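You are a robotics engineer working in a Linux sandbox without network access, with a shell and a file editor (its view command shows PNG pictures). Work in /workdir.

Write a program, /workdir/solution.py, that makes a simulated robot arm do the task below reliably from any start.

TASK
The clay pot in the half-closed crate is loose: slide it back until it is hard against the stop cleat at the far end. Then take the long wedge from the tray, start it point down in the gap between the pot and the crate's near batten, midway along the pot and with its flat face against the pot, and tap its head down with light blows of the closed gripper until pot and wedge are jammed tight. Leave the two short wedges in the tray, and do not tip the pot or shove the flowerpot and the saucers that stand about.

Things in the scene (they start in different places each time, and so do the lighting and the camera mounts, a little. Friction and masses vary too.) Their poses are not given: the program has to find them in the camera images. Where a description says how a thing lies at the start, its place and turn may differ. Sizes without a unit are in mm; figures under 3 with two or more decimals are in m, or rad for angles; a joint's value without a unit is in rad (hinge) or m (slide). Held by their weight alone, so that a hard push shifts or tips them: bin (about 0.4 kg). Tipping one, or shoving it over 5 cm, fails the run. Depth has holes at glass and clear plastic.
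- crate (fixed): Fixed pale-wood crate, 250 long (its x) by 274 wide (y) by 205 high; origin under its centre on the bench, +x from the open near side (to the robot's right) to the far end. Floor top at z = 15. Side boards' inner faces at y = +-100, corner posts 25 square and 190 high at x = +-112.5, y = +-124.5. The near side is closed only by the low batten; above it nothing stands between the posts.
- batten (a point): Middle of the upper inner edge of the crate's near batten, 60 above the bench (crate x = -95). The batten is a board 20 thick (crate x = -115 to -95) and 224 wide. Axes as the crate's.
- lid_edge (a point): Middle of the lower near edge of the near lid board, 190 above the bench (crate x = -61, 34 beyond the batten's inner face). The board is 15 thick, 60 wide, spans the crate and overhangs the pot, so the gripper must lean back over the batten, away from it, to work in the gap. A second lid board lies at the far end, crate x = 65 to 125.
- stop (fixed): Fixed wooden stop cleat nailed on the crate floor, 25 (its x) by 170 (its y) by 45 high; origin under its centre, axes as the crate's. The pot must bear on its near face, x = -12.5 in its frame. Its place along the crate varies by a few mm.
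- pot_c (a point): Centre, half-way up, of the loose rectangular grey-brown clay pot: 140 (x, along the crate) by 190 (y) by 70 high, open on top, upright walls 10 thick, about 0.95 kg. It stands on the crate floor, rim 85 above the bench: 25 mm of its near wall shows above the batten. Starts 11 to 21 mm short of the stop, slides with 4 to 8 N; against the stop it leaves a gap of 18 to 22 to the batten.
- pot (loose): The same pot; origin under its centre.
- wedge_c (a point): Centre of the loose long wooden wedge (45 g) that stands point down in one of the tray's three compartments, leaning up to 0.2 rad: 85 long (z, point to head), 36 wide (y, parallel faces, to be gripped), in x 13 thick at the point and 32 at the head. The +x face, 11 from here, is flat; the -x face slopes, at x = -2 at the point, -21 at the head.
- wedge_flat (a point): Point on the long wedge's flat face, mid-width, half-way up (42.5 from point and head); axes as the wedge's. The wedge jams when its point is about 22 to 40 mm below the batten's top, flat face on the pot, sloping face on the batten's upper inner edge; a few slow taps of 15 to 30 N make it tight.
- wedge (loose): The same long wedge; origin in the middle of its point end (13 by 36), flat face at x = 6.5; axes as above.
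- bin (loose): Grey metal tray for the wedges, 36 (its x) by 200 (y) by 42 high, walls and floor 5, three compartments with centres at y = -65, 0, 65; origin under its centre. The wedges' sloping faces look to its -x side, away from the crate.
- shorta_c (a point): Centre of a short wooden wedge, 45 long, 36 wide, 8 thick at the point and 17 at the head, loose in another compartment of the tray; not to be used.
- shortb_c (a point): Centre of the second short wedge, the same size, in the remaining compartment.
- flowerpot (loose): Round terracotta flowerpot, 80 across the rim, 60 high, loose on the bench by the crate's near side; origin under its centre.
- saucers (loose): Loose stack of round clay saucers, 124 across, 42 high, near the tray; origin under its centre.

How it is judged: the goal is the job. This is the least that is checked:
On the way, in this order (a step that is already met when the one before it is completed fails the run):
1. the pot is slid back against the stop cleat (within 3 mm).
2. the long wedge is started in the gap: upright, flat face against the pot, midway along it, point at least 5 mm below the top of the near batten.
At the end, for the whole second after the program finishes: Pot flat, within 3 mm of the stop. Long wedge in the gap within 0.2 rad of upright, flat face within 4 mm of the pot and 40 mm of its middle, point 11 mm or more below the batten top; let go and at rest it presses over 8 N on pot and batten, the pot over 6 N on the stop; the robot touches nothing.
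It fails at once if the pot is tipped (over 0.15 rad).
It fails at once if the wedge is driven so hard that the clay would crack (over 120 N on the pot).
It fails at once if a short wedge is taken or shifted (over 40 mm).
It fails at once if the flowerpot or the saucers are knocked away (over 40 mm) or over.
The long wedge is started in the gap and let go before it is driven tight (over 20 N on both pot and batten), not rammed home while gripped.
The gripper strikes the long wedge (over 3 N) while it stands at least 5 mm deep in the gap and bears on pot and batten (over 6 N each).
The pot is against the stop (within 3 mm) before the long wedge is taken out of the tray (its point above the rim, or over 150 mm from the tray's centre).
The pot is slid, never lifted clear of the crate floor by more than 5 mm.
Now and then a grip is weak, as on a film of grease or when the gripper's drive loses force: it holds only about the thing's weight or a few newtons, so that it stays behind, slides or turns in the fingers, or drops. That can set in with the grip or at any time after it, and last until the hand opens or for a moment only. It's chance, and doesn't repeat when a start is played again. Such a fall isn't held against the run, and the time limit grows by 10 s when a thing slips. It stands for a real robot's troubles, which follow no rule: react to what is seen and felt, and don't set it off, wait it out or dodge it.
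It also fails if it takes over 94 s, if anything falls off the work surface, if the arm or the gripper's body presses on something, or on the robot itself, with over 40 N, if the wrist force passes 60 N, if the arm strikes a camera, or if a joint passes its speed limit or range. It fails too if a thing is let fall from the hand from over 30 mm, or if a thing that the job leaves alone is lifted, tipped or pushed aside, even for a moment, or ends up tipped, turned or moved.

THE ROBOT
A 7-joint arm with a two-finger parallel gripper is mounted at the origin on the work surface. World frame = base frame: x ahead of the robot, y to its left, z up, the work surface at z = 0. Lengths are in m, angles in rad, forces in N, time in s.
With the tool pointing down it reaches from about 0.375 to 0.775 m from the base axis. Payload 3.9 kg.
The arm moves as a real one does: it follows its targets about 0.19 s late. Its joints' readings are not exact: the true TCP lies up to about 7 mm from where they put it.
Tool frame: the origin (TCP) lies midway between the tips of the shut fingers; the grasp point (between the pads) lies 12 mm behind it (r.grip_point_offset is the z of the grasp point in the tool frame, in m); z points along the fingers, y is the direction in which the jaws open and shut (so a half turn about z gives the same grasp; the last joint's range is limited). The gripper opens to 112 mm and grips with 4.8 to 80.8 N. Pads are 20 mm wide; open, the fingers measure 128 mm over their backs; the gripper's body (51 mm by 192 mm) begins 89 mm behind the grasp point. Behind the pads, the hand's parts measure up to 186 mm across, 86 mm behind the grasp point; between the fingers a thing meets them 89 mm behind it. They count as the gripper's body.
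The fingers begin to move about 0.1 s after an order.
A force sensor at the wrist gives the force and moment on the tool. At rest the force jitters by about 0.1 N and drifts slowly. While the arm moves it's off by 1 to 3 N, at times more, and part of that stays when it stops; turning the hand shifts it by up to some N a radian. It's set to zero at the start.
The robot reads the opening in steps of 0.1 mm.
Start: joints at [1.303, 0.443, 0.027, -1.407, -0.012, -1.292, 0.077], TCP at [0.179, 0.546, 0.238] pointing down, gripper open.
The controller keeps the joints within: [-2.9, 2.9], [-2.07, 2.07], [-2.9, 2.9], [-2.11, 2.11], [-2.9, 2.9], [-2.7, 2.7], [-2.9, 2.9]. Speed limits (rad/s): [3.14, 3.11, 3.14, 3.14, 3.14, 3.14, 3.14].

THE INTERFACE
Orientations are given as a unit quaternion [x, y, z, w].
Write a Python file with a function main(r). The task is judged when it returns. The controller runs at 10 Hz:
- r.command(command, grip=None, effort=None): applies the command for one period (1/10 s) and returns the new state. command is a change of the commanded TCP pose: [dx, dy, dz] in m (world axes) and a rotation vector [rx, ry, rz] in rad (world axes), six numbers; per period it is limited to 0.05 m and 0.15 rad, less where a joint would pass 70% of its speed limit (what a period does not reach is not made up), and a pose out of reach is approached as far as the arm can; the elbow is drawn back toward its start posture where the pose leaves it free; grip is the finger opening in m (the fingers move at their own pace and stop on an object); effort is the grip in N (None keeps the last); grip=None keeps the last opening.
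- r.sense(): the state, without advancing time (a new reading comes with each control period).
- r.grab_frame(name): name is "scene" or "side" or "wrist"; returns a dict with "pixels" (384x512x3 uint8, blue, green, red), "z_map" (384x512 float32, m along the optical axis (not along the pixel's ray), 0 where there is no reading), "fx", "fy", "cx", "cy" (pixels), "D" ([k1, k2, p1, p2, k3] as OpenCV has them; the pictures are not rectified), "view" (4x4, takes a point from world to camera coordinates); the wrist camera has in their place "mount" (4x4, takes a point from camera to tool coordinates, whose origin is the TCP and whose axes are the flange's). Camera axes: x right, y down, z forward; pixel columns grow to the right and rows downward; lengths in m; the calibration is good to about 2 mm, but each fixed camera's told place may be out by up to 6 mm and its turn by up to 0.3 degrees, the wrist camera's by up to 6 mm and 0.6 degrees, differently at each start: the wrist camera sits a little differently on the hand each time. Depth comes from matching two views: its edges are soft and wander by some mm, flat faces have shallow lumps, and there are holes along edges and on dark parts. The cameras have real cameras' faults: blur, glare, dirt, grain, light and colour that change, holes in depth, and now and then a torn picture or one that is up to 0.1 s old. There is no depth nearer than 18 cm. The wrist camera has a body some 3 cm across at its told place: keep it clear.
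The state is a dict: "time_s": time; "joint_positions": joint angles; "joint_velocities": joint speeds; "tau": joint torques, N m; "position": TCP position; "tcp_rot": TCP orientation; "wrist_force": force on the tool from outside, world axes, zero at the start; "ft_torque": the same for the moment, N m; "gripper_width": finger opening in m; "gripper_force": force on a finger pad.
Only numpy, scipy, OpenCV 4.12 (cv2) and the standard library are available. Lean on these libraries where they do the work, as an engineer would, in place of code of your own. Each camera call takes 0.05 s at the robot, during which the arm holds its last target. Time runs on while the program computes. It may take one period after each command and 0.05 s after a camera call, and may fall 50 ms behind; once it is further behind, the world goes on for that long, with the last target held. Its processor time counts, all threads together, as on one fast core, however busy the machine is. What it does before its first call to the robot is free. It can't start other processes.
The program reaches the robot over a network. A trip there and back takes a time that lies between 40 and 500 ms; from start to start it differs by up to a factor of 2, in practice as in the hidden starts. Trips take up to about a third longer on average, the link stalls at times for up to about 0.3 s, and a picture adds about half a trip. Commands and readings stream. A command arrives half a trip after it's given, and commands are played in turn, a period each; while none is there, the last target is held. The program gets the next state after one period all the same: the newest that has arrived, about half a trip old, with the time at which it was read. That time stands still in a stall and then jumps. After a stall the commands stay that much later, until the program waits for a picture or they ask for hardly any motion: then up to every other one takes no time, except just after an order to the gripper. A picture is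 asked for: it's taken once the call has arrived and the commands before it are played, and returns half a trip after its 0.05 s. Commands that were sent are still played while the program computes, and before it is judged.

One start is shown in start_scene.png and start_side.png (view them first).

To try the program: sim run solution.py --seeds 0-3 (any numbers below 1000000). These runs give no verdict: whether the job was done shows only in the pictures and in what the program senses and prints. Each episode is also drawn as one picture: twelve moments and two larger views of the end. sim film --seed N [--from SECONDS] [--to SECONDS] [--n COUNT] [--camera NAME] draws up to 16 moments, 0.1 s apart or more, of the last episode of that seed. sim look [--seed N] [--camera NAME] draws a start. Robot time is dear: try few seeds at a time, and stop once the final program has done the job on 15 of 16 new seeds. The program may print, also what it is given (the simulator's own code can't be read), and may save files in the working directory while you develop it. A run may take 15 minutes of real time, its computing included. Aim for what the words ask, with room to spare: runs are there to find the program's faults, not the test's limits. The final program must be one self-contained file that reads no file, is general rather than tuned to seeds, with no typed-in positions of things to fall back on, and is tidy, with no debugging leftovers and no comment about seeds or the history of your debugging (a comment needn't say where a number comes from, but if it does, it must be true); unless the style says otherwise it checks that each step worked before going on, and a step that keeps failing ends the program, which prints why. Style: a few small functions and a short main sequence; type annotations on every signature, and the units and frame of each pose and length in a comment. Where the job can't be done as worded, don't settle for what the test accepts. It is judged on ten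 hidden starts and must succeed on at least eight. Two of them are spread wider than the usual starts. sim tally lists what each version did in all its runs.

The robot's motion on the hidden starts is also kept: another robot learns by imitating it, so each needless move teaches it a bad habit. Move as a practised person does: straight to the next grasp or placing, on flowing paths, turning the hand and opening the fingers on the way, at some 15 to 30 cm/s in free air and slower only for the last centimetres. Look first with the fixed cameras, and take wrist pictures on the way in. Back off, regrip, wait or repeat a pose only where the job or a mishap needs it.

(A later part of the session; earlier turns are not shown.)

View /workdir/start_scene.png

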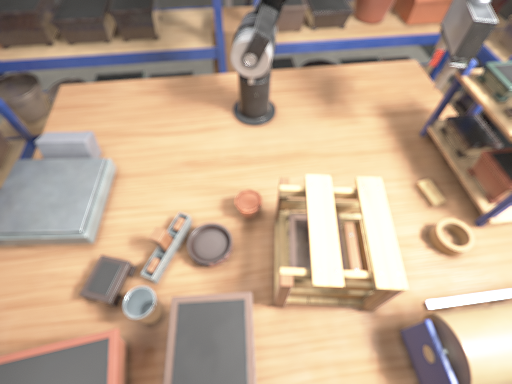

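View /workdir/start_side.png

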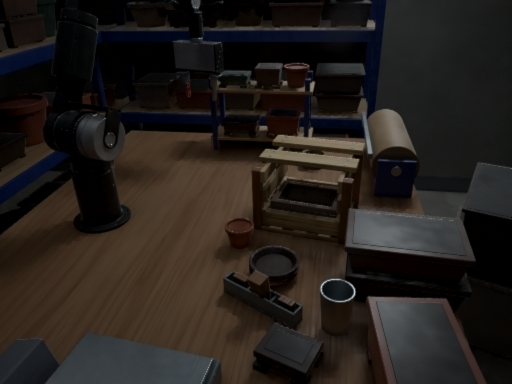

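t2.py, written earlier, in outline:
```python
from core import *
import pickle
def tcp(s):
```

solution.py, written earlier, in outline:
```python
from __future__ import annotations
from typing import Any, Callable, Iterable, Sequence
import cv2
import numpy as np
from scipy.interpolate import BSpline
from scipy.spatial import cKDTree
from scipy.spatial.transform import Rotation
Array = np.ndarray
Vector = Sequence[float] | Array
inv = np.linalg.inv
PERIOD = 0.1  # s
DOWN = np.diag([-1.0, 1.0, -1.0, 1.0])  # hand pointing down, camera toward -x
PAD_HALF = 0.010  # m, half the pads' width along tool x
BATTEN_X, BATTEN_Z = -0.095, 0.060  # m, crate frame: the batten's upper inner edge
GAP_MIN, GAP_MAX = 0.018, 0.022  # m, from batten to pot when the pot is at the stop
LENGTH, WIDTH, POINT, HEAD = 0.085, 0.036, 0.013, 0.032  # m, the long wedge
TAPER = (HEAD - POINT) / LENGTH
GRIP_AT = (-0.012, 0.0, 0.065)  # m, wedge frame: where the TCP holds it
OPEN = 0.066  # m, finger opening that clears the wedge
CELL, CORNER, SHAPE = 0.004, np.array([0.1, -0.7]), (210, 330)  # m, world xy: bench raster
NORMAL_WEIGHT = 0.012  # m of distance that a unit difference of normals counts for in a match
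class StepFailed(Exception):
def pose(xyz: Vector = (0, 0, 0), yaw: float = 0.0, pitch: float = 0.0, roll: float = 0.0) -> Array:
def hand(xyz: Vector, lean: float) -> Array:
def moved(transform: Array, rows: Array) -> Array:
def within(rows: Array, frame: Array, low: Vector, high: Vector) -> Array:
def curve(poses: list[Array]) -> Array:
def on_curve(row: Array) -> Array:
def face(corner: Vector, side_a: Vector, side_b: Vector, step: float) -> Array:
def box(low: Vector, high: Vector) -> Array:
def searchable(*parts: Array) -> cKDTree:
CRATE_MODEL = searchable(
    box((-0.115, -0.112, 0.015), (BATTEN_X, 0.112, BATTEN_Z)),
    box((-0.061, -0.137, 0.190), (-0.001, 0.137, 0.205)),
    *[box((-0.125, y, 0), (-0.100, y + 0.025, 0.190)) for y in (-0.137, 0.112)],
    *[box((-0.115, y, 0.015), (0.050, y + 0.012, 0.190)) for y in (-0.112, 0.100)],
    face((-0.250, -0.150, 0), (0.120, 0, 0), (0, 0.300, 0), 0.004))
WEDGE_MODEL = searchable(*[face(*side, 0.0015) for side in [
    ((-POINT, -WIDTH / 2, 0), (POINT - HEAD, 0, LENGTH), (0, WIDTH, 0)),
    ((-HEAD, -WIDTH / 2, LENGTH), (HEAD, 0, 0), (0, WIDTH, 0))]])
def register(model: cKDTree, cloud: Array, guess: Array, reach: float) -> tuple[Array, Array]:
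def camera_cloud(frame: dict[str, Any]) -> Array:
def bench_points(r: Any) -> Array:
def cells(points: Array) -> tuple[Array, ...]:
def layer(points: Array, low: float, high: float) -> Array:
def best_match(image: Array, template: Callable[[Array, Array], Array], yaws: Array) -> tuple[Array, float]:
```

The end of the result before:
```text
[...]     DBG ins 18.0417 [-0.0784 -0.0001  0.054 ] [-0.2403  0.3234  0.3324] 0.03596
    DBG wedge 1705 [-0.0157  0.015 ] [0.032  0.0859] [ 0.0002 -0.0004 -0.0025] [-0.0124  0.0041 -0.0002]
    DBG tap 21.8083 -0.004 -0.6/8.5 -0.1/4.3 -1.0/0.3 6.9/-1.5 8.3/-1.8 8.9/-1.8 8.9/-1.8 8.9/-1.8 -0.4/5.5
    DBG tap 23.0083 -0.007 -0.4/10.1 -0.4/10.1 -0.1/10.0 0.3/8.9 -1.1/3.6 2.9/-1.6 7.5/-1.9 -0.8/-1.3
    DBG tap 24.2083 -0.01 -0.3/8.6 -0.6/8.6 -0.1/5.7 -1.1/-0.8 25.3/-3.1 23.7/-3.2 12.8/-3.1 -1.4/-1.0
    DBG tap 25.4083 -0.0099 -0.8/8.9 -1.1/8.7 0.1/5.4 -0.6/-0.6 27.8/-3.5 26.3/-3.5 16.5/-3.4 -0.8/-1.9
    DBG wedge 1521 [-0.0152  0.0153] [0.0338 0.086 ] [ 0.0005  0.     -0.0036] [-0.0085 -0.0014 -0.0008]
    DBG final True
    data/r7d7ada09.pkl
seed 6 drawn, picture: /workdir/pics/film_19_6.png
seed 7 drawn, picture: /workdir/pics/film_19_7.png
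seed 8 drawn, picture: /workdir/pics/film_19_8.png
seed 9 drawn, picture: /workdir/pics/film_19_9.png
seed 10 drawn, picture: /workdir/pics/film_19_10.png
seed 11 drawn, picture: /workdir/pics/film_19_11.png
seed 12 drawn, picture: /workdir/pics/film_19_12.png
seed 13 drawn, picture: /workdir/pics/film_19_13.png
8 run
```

```bash
cd /workdir; awk '/^seed 8:/,/^seed 9:/' o.txt | grep DBG; echo; python3 - <<'E'
import re
for blk in open('o.txt').read().split('\nseed ')[:8]:
    P=[l for l in blk.split('\n') if 'DBG push' in l]; C=[l.split() for l in blk.split('\n') if 'DBG crate' in l]
    print(blk[:8], [round(float(c[4])*1e3,1) for c in C], P[-1][12:], ' '.join('%.0f'%float(l.split('[')[1].split()[0]) for l in P))
E
grep 'DBG look' o.txt | awk '{print $4}' | sort -n | tail -4
```

```text
    DBG survey 0.8640350699424744 1.7827050685882568 {-0.065: np.int64(0), 0.0: np.int64(266), 0.065: np.int64(0)} [0.582 0.138] 1.3000000000000007 [ 0.554 -0.246] 1.28
    DBG lean 0.6
    DBG look 5.4 0.09049599428334992 [-0.0002  0.0005 -0.001 ] [-0.1639  0.5693 -0.2184 -1.6383  0.7995 -1.1556  1.0747]
    DBG tips 63 0.008698961501998087 [-0.0085  0.0039] -0.0072897474378375805
    DBG crate 1240 2223 0.0027768407983064375 0.0045007901011031555 [ 0.0073  0.0123 -0.0038] [ 0.0022 -0.0002  0.0108]
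    DBG push 6.3917 -0.0022 -0.013 [-0.6833  0.0116  0.0853]
    DBG push 6.4917 -0.0002 -0.0067 [-0.6286  0.4232 -0.5696]
    DBG push 6.5917 0.0018 -0.0038 [-0.8228  0.569   0.2608]
    DBG push 6.6917 0.0038 -0.0027 [-0.69    0.1039  0.4359]
    DBG push 6.7917 0.0058 -0.0011 [-0.3658  0.0777 -0.3946]
    DBG push 6.8917 0.0078 0.0005 [-0.2643  0.2207 -0.5802]
    DBG push 6.9917 0.0098 0.0019 [ 2.6465  0.5624 -3.7355]
    DBG push 7.0917 0.0118 0.0031 [ 4.1573  0.1176 -5.5876]
    DBG push 7.1917 0.0138 0.0033 [ 11.4544  -2.2017 -12.9204]

seed 6:  [2.7, 21.6, 21.6, 21.6]  9.5917 0.0261 0.0221 [ 8.6124 -0.7173 -1.0235] 0 -1 -1 -1 -0 0 -0 3 3 2 2 2 2 1 2 2 2 2 2 2 2 2 2 2 2 1 2 1 2 2 3 5 6 7 8 9
7: ran ( [5.0, 19.0, 18.9, 18.9]  8.675 0.0228 0.0192 [ 8.0355 -1.4703 -0.8737] -1 -1 -1 -1 -0 -0 0 3 3 3 2 1 1 1 1 1 1 1 1 1 2 3 5 6 7 8
8: stopp [2.8]  7.1917 0.0138 0.0033 [ 11.4544  -2.2017 -12.9204] -1 -1 -1 -1 -0 -0 3 4 11
9: ran ( [3.5, 18.1, 18.1, 18.1]  8.5167 0.0229 0.0191 [ 8.4127 -1.6668 -0.8634] -1 0 -1 -0 -0 -0 -0 3 2 2 2 2 2 2 2 2 2 2 2 2 3 4 6 7 7 8
10: ran  [1.7, 18.9, 19.0, 19.1]  8.1583 0.0207 0.0198 [ 8.8055 -0.2803 -0.146 ] 1 1 -0 0 0 0 0 0 2 3 3 3 2 1 2 2 2 2 3 7 9
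11: ran  [2.0, 18.8, 18.8, 18.8]  9.55 0.0238 0.0189 [11.2177 -2.4884  2.4323] 0 -1 -1 -0 -0 -0 -0 6 7 6 6 6 6 5 6 6 6 6 6 6 6 2 2 2 4 5 6 8 9 9 10 11
12: ran  [1.8, 19.3, 19.2, 19.2]  8.8333 0.0232 0.0194 [ 8.9178 -0.9613 -0.7612] -0 1 0 0 0 0 0 3 3 4 3 2 3 2 2 2 2 2 2 2 3 3 4 6 7 8 9
13: ran  [1.2, 18.1, 18.0, 18.1]  9.2333 0.0238 0.0196 [ 8.5613 -2.1548 -0.6297] -0 0 -1 -0 -0 0 -0 0 4 2 2 2 2 2 1 1 2 2 2 2 2 2 2 3 4 5 6 7 8 9
0.07457023194613464
0.07569116333047092
0.08706159207821518
0.09049599428334992
```

```bash
cd /workdir; cat > t5.py <<'E'
from solution import *
import pickle,sys,io,contextlib
from t2 import tcp
np.set_printoptions(precision=1,suppress=True,linewidth=150)
class F:
    def __init__(s,d): s.d=d
    def grab_frame(s,n): return s.d[n][0]
for fn in sys.argv[1:]:
  d=pickle.load(open(fn,'rb')); Fr=d['frames']
  with contextlib.redirect_stdout(io.StringIO()):
    c,sl,h=survey(F({n:[f] for n,f,s,i in Fr[:2]}))
    n,f,s,i0=Fr[2]; cl=moved(f['mount'],camera_cloud(f)); sh=mount_error(cl); c,g=see_crate(moved(tcp(s)@pose(sh),cl),c)
  p=d['s0']['position'].copy(); f0=s['wrist_force']; print(fn,g,sh*1e3)
  for i,(cm,gr,s) in enumerate(d['log'][:i0+26]):
    p+=cm[:3]
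    if i>i0+4: print(s['time_s'],moved(inv(c),p)*1e3,moved(inv(c),s['position'])*1e3,(s['wrist_force']-f0)@c[:3,:3], (s['ft_torque']@tcp(s)[:3,:3])*100)
E
python3 t5.py data/r579944c2.pkl data/rb84a6c06.pkl; sim film --seed 8 --from 6.6 --to 7.4 --n 4 --camera wrist
```

```text
data/r579944c2.pkl 0.0027768407983065763 [1.3 2.3 2.3]
6.0917 [-108.5   -0.4   83.4] [-138.6   -8.6  134.4] [-0.5  0.1  0.7] [-1.8 65.3 -3.8]
6.1833 [-106.4   -0.    75.8] [-132.7   -7.2  127.1] [0.9 0.  1.3] [-2.1 61.1 -3. ]
6.2917 [-105.8   -0.    72.7] [-124.2   -5.2  113.6] [ 0.4 -0.1  0.2] [-1.2 65.6 -3.1]
6.3917 [-105.8   -0.    72.7] [-116.3   -3.   100.3] [ 0.7 -0.  -0.1] [-1.3 65.  -2.7]
6.4917 [-103.8   -0.    72.7] [-110.    -1.4   88.9] [ 0.6 -0.4  0.6] [-2.6 63.  -2.3]
6.5917 [-101.8   -0.    72.7] [-107.1   -0.4   80.4] [ 0.8 -0.6 -0.3] [-2.5 66.2 -2.6]
6.6917 [-99.8  -0.   72.7] [-105.9   -0.3   76. ] [ 0.7 -0.1 -0.4] [-0.7 68.2 -4.1]
6.7917 [-97.8  -0.   72.7] [-104.3   -0.8   74.8] [ 0.4 -0.1  0.4] [-0.2 65.6 -3.8]
6.8917 [-95.8  -0.   72.7] [-102.7   -0.5   73.6] [ 0.3 -0.2  0.6] [-1.1 65.9 -2.2]
6.9917 [-93.8  -0.   72.7] [-101.3   -0.    72.3] [-2.6 -0.6  3.7] [-1.9 81.2 -3.7]
7.0917 [-91.8  -0.   72.7] [-100.1    0.1   71.2] [-4.2 -0.1  5.6] [ 3.7 95.5 -3.6]
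7.1917 [-89.8  -0.   72.7] [-99.9   0.1  70.8] [-11.5   2.2  12.9] [-52.7 138.3  -3.7]
7.2917 [-104.3   -0.    72.7] [-99.2  -0.1  70.8] [-12.3   1.9  12.4] [-52.1 153.   -2.3]
data/rb84a6c06.pkl 0.0020286870457612294 [ 4.7 -1.7 -2.6]
6.15 [-109.1    0.1   83.2] [-139.7    1.2  138.3] [-0.1 -0.3  0.8] [-0.8 64.1  0.1]
6.25 [-107.1   -0.    75.7] [-134.2    0.1  132.4] [-0.5 -0.4  0.6] [ 0.5 58.5  0. ]
6.3417 [-106.6   -0.    72.7] [-127.9    0.3  121.2] [-1.3 -0.7 -0.4] [-0.  61.8 -0.8]
6.45 [-106.6   -0.    72.7] [-119.2    0.3  105.7] [-0.2  0.3 -0.6] [-0.3 62.1  0. ]
6.55 [-104.6   -0.    72.7] [-112.8    0.2   93. ] [ 0.7 -0.1 -0.2] [-0.2 63.   1. ]
6.65 [-102.6   -0.    72.7] [-109.1    0.2   83. ] [ 0.8 -0.1 -0.4] [ 0.6 63.1  1. ]
6.75 [-100.6   -0.    72.7] [-107.4    0.2   77. ] [ 0.4 -0.  -0. ] [ 0.3 66.   0.3]
6.8417 [-98.6  -0.   72.7] [-106.3   -0.4   74.9] [ 0.1  0.  -0.3] [ 0.3 65.8  0.9]
6.95 [-96.6  -0.   72.7] [-104.4   -0.6   73.5] [ 0.2 -0.7  0.2] [ 1.6 61.9 -0.1]
7.05 [-94.6  -0.   72.7] [-102.8    0.2   71.9] [0.3 0.1 0.2] [ 0.5 63.7  0.6]
7.1417 [-92.6  -0.   72.7] [-101.8    0.5   70.8] [-6.1  0.4  7.9] [-13.3  90.9   1.3]
7.25 [-90.6  -0.   72.7] [-101.1    0.4   70.9] [-6.8  0.9  4.6] [-22.9 145.8   1.2]
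7.35 [-88.6  -0.   72.7] [-99.5   0.1  70.9] [-6.   0.4  3. ] [ -8.9 139.9   0.2]
7.4417 [-88.2  -0.   72.7] [-97.4   0.   70.9] [-5.9  0.3  3.3] [ -2.3 135.2   0.7]
7.55 [-87.8  -0.   72.7] [-95.2  -0.   71. ] [-6.1  0.1  3.5] [ -1.2 136.5  -0.3]
7.6417 [-87.4  -0.   72.7] [-93.5  -0.   71. ] [-5.9 -0.2  3.5] [  1.2 137.5  -0.5]
7.7417 [-87.   -0.   72.7] [-91.5  -0.   71. ] [-5.4 -0.4  3.3] [  2.4 134.3   0.4]
7.85 [-86.6  -0.   72.7] [-90.  -0.  71.] [-5.7 -0.5  3. ] [  1.9 135.4   0.2]
7.95 [-86.2  -0.   72.7] [-89.5  -0.   70.9] [-6.1  0.   3.4] [ -3.2 142.9  -0.3]
8.05 [-85.8  -0.   72.7] [-89.1  -0.   71. ] [-6.4 -0.   3.3] [ -1.  141.5   0.3]
8.1417 [-85.4  -0.   72.7] [-88.7  -0.1  71. ] [-6.1 -0.5  3.1] [ -0.7 141.1   0.3]
picture: /workdir/pics/part_0_8.png
```

```bash
cd /workdir; cat > t6.py <<'E'
from solution import *
import pickle,sys,io,contextlib,glob
from t2 import tcp
np.set_printoptions(precision=1,suppress=True,linewidth=150)
class F:
    def __init__(s,d): s.d=d
    def grab_frame(s,n): return s.d[n][0]
for fn in sys.argv[1:] or sorted(glob.glob('data/r*')):
  d=pickle.load(open(fn,'rb')); Fr=d['frames']; out=[]
  Q=np.array([l[2]['joint_positions'] for l in d['log']])
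  def dirs(i,s):
    q=np.vstack([Q[:i],s['joint_positions']]); p=q[0].copy()
    for x in q: p=np.clip(p,x-.002,x+.002)
    return ''.join('+' if v>.001 else '-' if v<-.001 else '0' for v in q[-1]-p)
  with contextlib.redirect_stdout(io.StringIO()):
    c,sl,h=survey(F({n:[f] for n,f,s,i in Fr[:2]}))
    n,f,s,i0=Fr[2]; cl=moved(f['mount'],camera_cloud(f)); sh=mount_error(cl); c,g=see_crate(moved(tcp(s)@pose(sh),cl),c)
    out.append(dirs(i0,s)+' push '+dirs(i0+13,d['log'][min(i0+13,len(Q)-1)][2]))
    for n,f,s,i in Fr[4:]:
        c2,g=see_crate(moved(tcp(s)@pose(sh)@f['mount'],camera_cloud(f)),c)
        b=np.array([-.095,0,.06]); out.append(dirs(i,s)+str((moved(inv(c)@c2,b)-b)*1e3))
  print(fn[6:10],*out)
E
python3 t6.py
```

View /workdir/pics/part_0_8.png

```text
02f1 -++--++ push -++--++ +---+++[ 0.6 -1.6  3.2] +--+--+[-0.4 -1.6  4.2] ---+--+[-0.6 -1.6  3.9]
0417 -++-++- push +++-++- ++-++++[ 0.3 -1.3  0.5] ----+--[-0.4 -0.7  2.5] ---+--+[-0.2 -0.2  1.4]
35f0 -++--+- push -++-++0 ++--+++[ 0.8 -0.7  1.8] ---+--+[-0.4 -1.9  4.3] +--+--+[ 1.  -1.5  4.3]
3b18 -++--++ push -++--++ +---+++[-0.6 -1.4  3.6] ---0+--[-1.2 -2.5  4.6] ---+--+[-0.5 -1.6  4.4]
5799 -++-+++ push -++--++
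5966 -++--+0 push -++-++- ++--+++[ 1.3 -0.5  1.2] +--+--+[ 0.3 -1.8  4.1] ---+--+[-0.2 -2.5  4.1]
6608 -++--++ push -++--++ +---+++[ 0.9 -1.6  3.8] +--+--+[-0.9 -1.5  4.1] ---+--+[-0.  -1.6  4.1]
7d7a -++--++ push -++--++ ++--+++[-0.6 -1.2  3.4] +--+--+[-0.3 -1.2  4.5] ---+--+[-0.5 -1.1  4.8]
8fb3 -++--++ push -++-++0 +-+-+++[ 2.6 -2.1  4.3] ---+--+[-0.  -2.1  4.5] +--+--+[ 0.4 -2.2  4.7]
a367 -++--++ push -++--++ ++--+++[ 0.4 -1.4  2.8] +---+--[-0.5 -1.6  3.7] ---+--+[ 0.3 -2.   3.9]
b84a -++--++ push -++-0++ +---+++[ 1.1 -2.1  3.6] +--+--+[ 0.3 -2.1  4.2] ---+--+[-0.4 -2.2  4. ]
c97b -++--++ push -++--++ ++--+++[ 1.4 -1.2  3.3] +--+--+[ 0.6 -1.2  4.2] ---+--+[ 0.2 -1.5  4.1]
e1d4 -++--++ push +-+--++ +---+++[-0.2 -1.1  4.1] -++++--[ 1.2 -0.9  4.2] -+++---[-0.3 -0.4  2.5]
```

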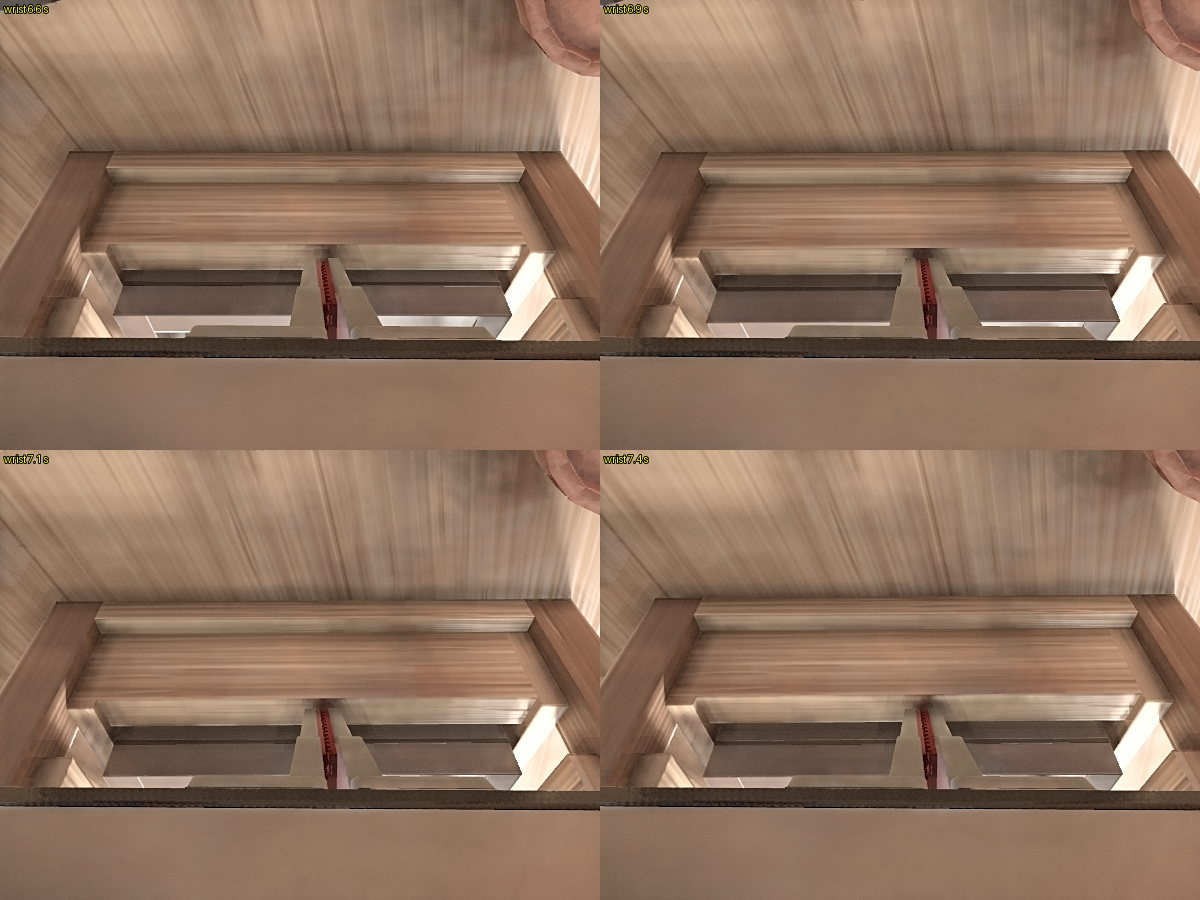

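```bash
cd /workdir; cat > t7.py <<'E'
from solution import *
import pickle,sys,io,contextlib,glob
from t2 import tcp
np.set_printoptions(precision=2,suppress=True,linewidth=170)
class F:
    def __init__(s,d): s.d=d
    def grab_frame(s,n): return s.d[n][0]
for fn in sys.argv[1:]:
  d=pickle.load(open(fn,'rb')); Fr=d['frames']; out=[]
  with contextlib.redirect_stdout(io.StringIO()):
    c,sl,h=survey(F({n:[f] for n,f,s,i in Fr[:2]}))
    n,f,s,i0=Fr[2]; cl=moved(f['mount'],camera_cloud(f)); sh=mount_error(cl); c,g=see_crate(moved(tcp(s)@pose(sh),cl),c)
  print(fn)
  for n,f,s,i in Fr[2:3]+Fr[4:]:
    q=moved(inv(c)@tcp(s)@pose(sh)@f['mount'],camera_cloud(f)); up=q[q[:,5]>.9]
    m=lambda lo,hi: np.median(within(up,np.eye(4),lo,hi)[:,2])*1e3
    print('batten %.1f bench %.1f rim %.1f'%(m((-.112,-.08,.05),(-.098,.08,.07)),m((-.2,-.1,-.01),(-.13,.1,.01)),m((-.1,-.09,.075),(-.05,.09,.095))), s['joint_positions'], s['joint_velocities'], (d['log'][min(i,len(d['log'])-1)][2]['position']-s['position'])*1e3,s['tau'][[1,3]])
E
python3 t7.py data/rb84a6c06.pkl data/r66084ac7.pkl data/r0417c22b.pkl data/re1d4cf42.pkl
```

```text
data/rb84a6c06.pkl
batten 60.4 bench -0.1 rim 85.5 [-0.31  0.54 -0.29 -1.72  0.79 -1.21  0.92] [-0.05 -0.03  0.07 -0.01 -0.04  0.03  0.03] [ 0.21 -0.61  1.34] [-50.58   4.31]
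batten 63.9 bench 3.4 rim 89.1 [-0.59  0.41  0.2  -1.8   0.59 -1.1   1.14] [ 0.01  0.   -0.03  0.    0.    0.    0.  ] [-0.2  -0.63 -0.13] [-30.95   4.77]
batten 64.4 bench 4.0 rim 89.7 [-0.53  0.43  0.16 -1.82  0.62 -1.06  1.13] [ 0. -0. -0.  0.  0. -0. -0.] [0.02 0.01 0.04] [-45.15  15.96]
batten 64.3 bench 3.9 rim 89.8 [-0.5   0.41  0.13 -1.79  0.63 -1.09  1.15] [-0. -0. -0. -0.  0. -0.  0.] [ 1.03  4.6  -6.36] [-44.58  16.32]
data/r66084ac7.pkl
batten 59.9 bench -0.1 rim 84.8 [-0.22  0.65 -0.17 -1.48  0.72 -1.28  1.02] [-0.05  0.    0.07 -0.02 -0.04  0.03  0.03] [-0.07 -0.38 -0.04] [-54.62   5.26]
batten 63.7 bench 3.8 rim 88.6 [-0.5   0.53  0.34 -1.6   0.47 -1.15  1.24] [ 0.01  0.   -0.02 -0.    0.01  0.   -0.01] [-0.    0.31 -0.  ] [-44.06   6.16]
batten 64.0 bench 4.2 rim 89.0 [-0.42  0.56  0.27 -1.62  0.52 -1.09  1.2 ] [-0.   -0.   -0.01  0.   -0.   -0.   -0.  ] [-0.   -0.19  0.06] [-51.61  16.54]
batten 64.0 bench 4.1 rim 89.1 [-0.38  0.55  0.23 -1.59  0.53 -1.13  1.22] [-0. -0. -0.  0.  0. -0.  0.] [ 0.33  4.44 -5.02] [-51.24  16.79]
data/r0417c22b.pkl
batten 60.0 bench 0.0 rim 85.0 [ 0.22  0.4  -0.32 -1.92  0.94 -0.95  1.15] [-0.02 -0.    0.02 -0.01 -0.    0.01 -0.  ] [-0.1   0.04 -0.37] [-11.76   4.13]
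batten 60.5 bench 0.6 rim 85.6 [-0.14  0.28  0.26 -2.03  0.75 -0.75  1.4 ] [ 0.04  0.01 -0.05  0.01  0.02  0.   -0.02] [ 0.23  0.26 -0.17] [-8.57 16.17]
batten 62.4 bench 2.5 rim 87.7 [-0.06  0.32  0.19 -2.01  0.79 -0.72  1.36] [-0.   -0.01 -0.04  0.    0.01 -0.01 -0.02] [ 0.27 -1.39  0.46] [-40.3   5.8]
batten 61.3 bench 1.5 rim 86.5 [ 0.02  0.29  0.04 -1.98  0.79 -0.83  1.35] [ 0.  0. -0. -0. -0. -0.  0.] [ 1.61  3.25 -2.69] [-40.02  16.33]
data/re1d4cf42.pkl
batten 60.1 bench -0.0 rim 85.1 [-0.22  1.    0.04 -0.7   0.33 -1.63  1.09] [-0.03 -0.    0.08 -0.03 -0.06  0.02  0.02] [-0.14 -0.39 -0.98] [-60.     7.33]
batten 64.3 bench 4.1 rim 89.4 [-0.32  0.87  0.36 -0.91  0.1  -1.52  1.23] [ 0.01 -0.01 -0.01 -0.    0.01  0.   -0.  ] [0.02 0.27 0.54] [-65.     6.67]
batten 64.3 bench 3.8 rim 89.7 [-0.29  0.87  0.32 -0.93  0.13 -1.49  1.22] [ 0.   -0.    0.    0.01  0.01 -0.01 -0.  ] [ 0.03 -0.02  0.15] [-31.7   18.29]
batten 62.7 bench 2.5 rim 88.0 [-0.31  0.88  0.33 -0.85  0.12 -1.57  1.22] [-0.   -0.    0.    0.   -0.01 -0.   -0.  ] [0.16 2.81 0.21] [-32.41  18.46]
```

```bash
cd /workdir; python3 t5.py $(ls data/r*) | awk '/^data/{printf "\n%s: ",substr($1,7,4);n=0;next}{n++; gsub(/[][]/," "); if(n>7&&n<17) printf "%s/%s/%s  ",$7,$8,$10}'
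```

```text

02f1: 75.2/0.1/0.6  73./-0.5/0.8  71.4/-0.2/1.6  70.6/-2.4/2.9  71.1/-1.4/-0.9  71.9/-1.7/-1.3  72.6/-1.4/-1.1  73./-2.1/-0.9  73.2/-2.1/-1.4  
0417: 73.9/0.5/-0.2  73.5/0.1/-0.2  73.1/0.1/-0.1  72.6/-2.9/2.6  72.5/-2.8/2.4  72.7/-2./-0.1  72.7/-1.6/-0.4  72.9/-2.1/-1.3  72.9/-2.1/-1.6  
35f0: 74.6/-0.2/0.1  73.8/-0.7/0.1  72.6/0./-0.6  71.7/0.1/-0.5  70.7/-3.3/3.  71./-2.2/-0.4  71.6/-2.1/-1.4  72.3/-1.7/-1.7  72.8/-2.1/-1.8  
3b18: 75.6/0.1/-0.  73.6/0.4/0.  71.7/0.3/-0.2  70.4/-3.5/3.1  70.9/-1.7/-1.4  71.7/-1.7/-1.6  72.5/-1.6/-1.6  73./-1.9/-2.1  73.2/-1.9/-2.  
5799: 74.8/0.4/0.4  73.6/0.3/0.6  72.3/-2.6/3.7  71.2/-4.2/5.6  70.8/-11.5/12.9  70.8/-12.3/12.4  
5966: 74.7/-0.4/0.3  74./-0.4/-0.  73.4/-0.3/0.3  72.9/-0.2/0.5  72.3/-2.2/1.7  71.9/-3.5/2.9  71.4/-3.1/2.2  71.2/-3./1.6  71.6/-1.9/-1.1  
6608: 74.6/0.1/0.5  73./-0.3/0.2  71.7/0.2/0.4  70.4/-3.3/4.8  70.5/-2.7/0.6  71./-1.6/-1.4  71.9/-1.5/-1.2  72.7/-1.8/-1.4  73./-1.7/-1.  
7d7a: 74.9/0.1/-0.9  73.4/-0.2/-0.1  71.9/0.2/-0.3  70.6/-0.5/-0.2  69.9/-3.5/3.2  70.4/-1.7/-2.3  71.3/-2./-2.3  72.2/-1.9/-2.2  72.8/-2./-1.8  
8fb3: 75.6/-0./-0.  74.5/-0.1/0.4  73.1/-0.5/0.  71.7/-0.5/0.2  70.7/-7.4/9.8  70.7/-9.4/9.4  70.8/-8.1/7.9  70.8/-8.2/7.9  70.8/-7.9/7.8  
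a367: 75.3/0.4/0.2  74./0.2/0.3  73./-0.3/0.1  71.9/-2.7/2.6  71./-3./3.4  70.4/-2.7/2.6  70.8/-1.7/-1.2  71.5/-1.2/-1.2  72.3/-1.1/-1.4  
b84a: 74.9/0.1/-0.3  73.5/0.2/0.2  71.9/0.3/0.2  70.8/-6.1/7.9  70.9/-6.8/4.6  70.9/-6./3.  70.9/-5.9/3.3  71./-6.1/3.5  71./-5.9/3.5  
c97b: 75.1/-0.3/0.1  73.8/-0.2/0.4  72.9/-0.1/-0.1  71.9/-2.7/2.7  71.2/-2.8/2.2  70.5/-4.5/3.9  70.8/-2.5/-0.7  71.4/-2.3/-1.7  72.1/-2.5/-1.4  
e1d4: 74.4/-0.3/0.1  71.9/-0.1/-0.4  71.6/-2.1/-0.  72.1/-1./-0.6  72.6/-1.4/-1.1  73./-1.5/-1.2  73.2/-1.6/-1.1  73.2/-1.7/-0.7  73.3/-1./-1.1
```

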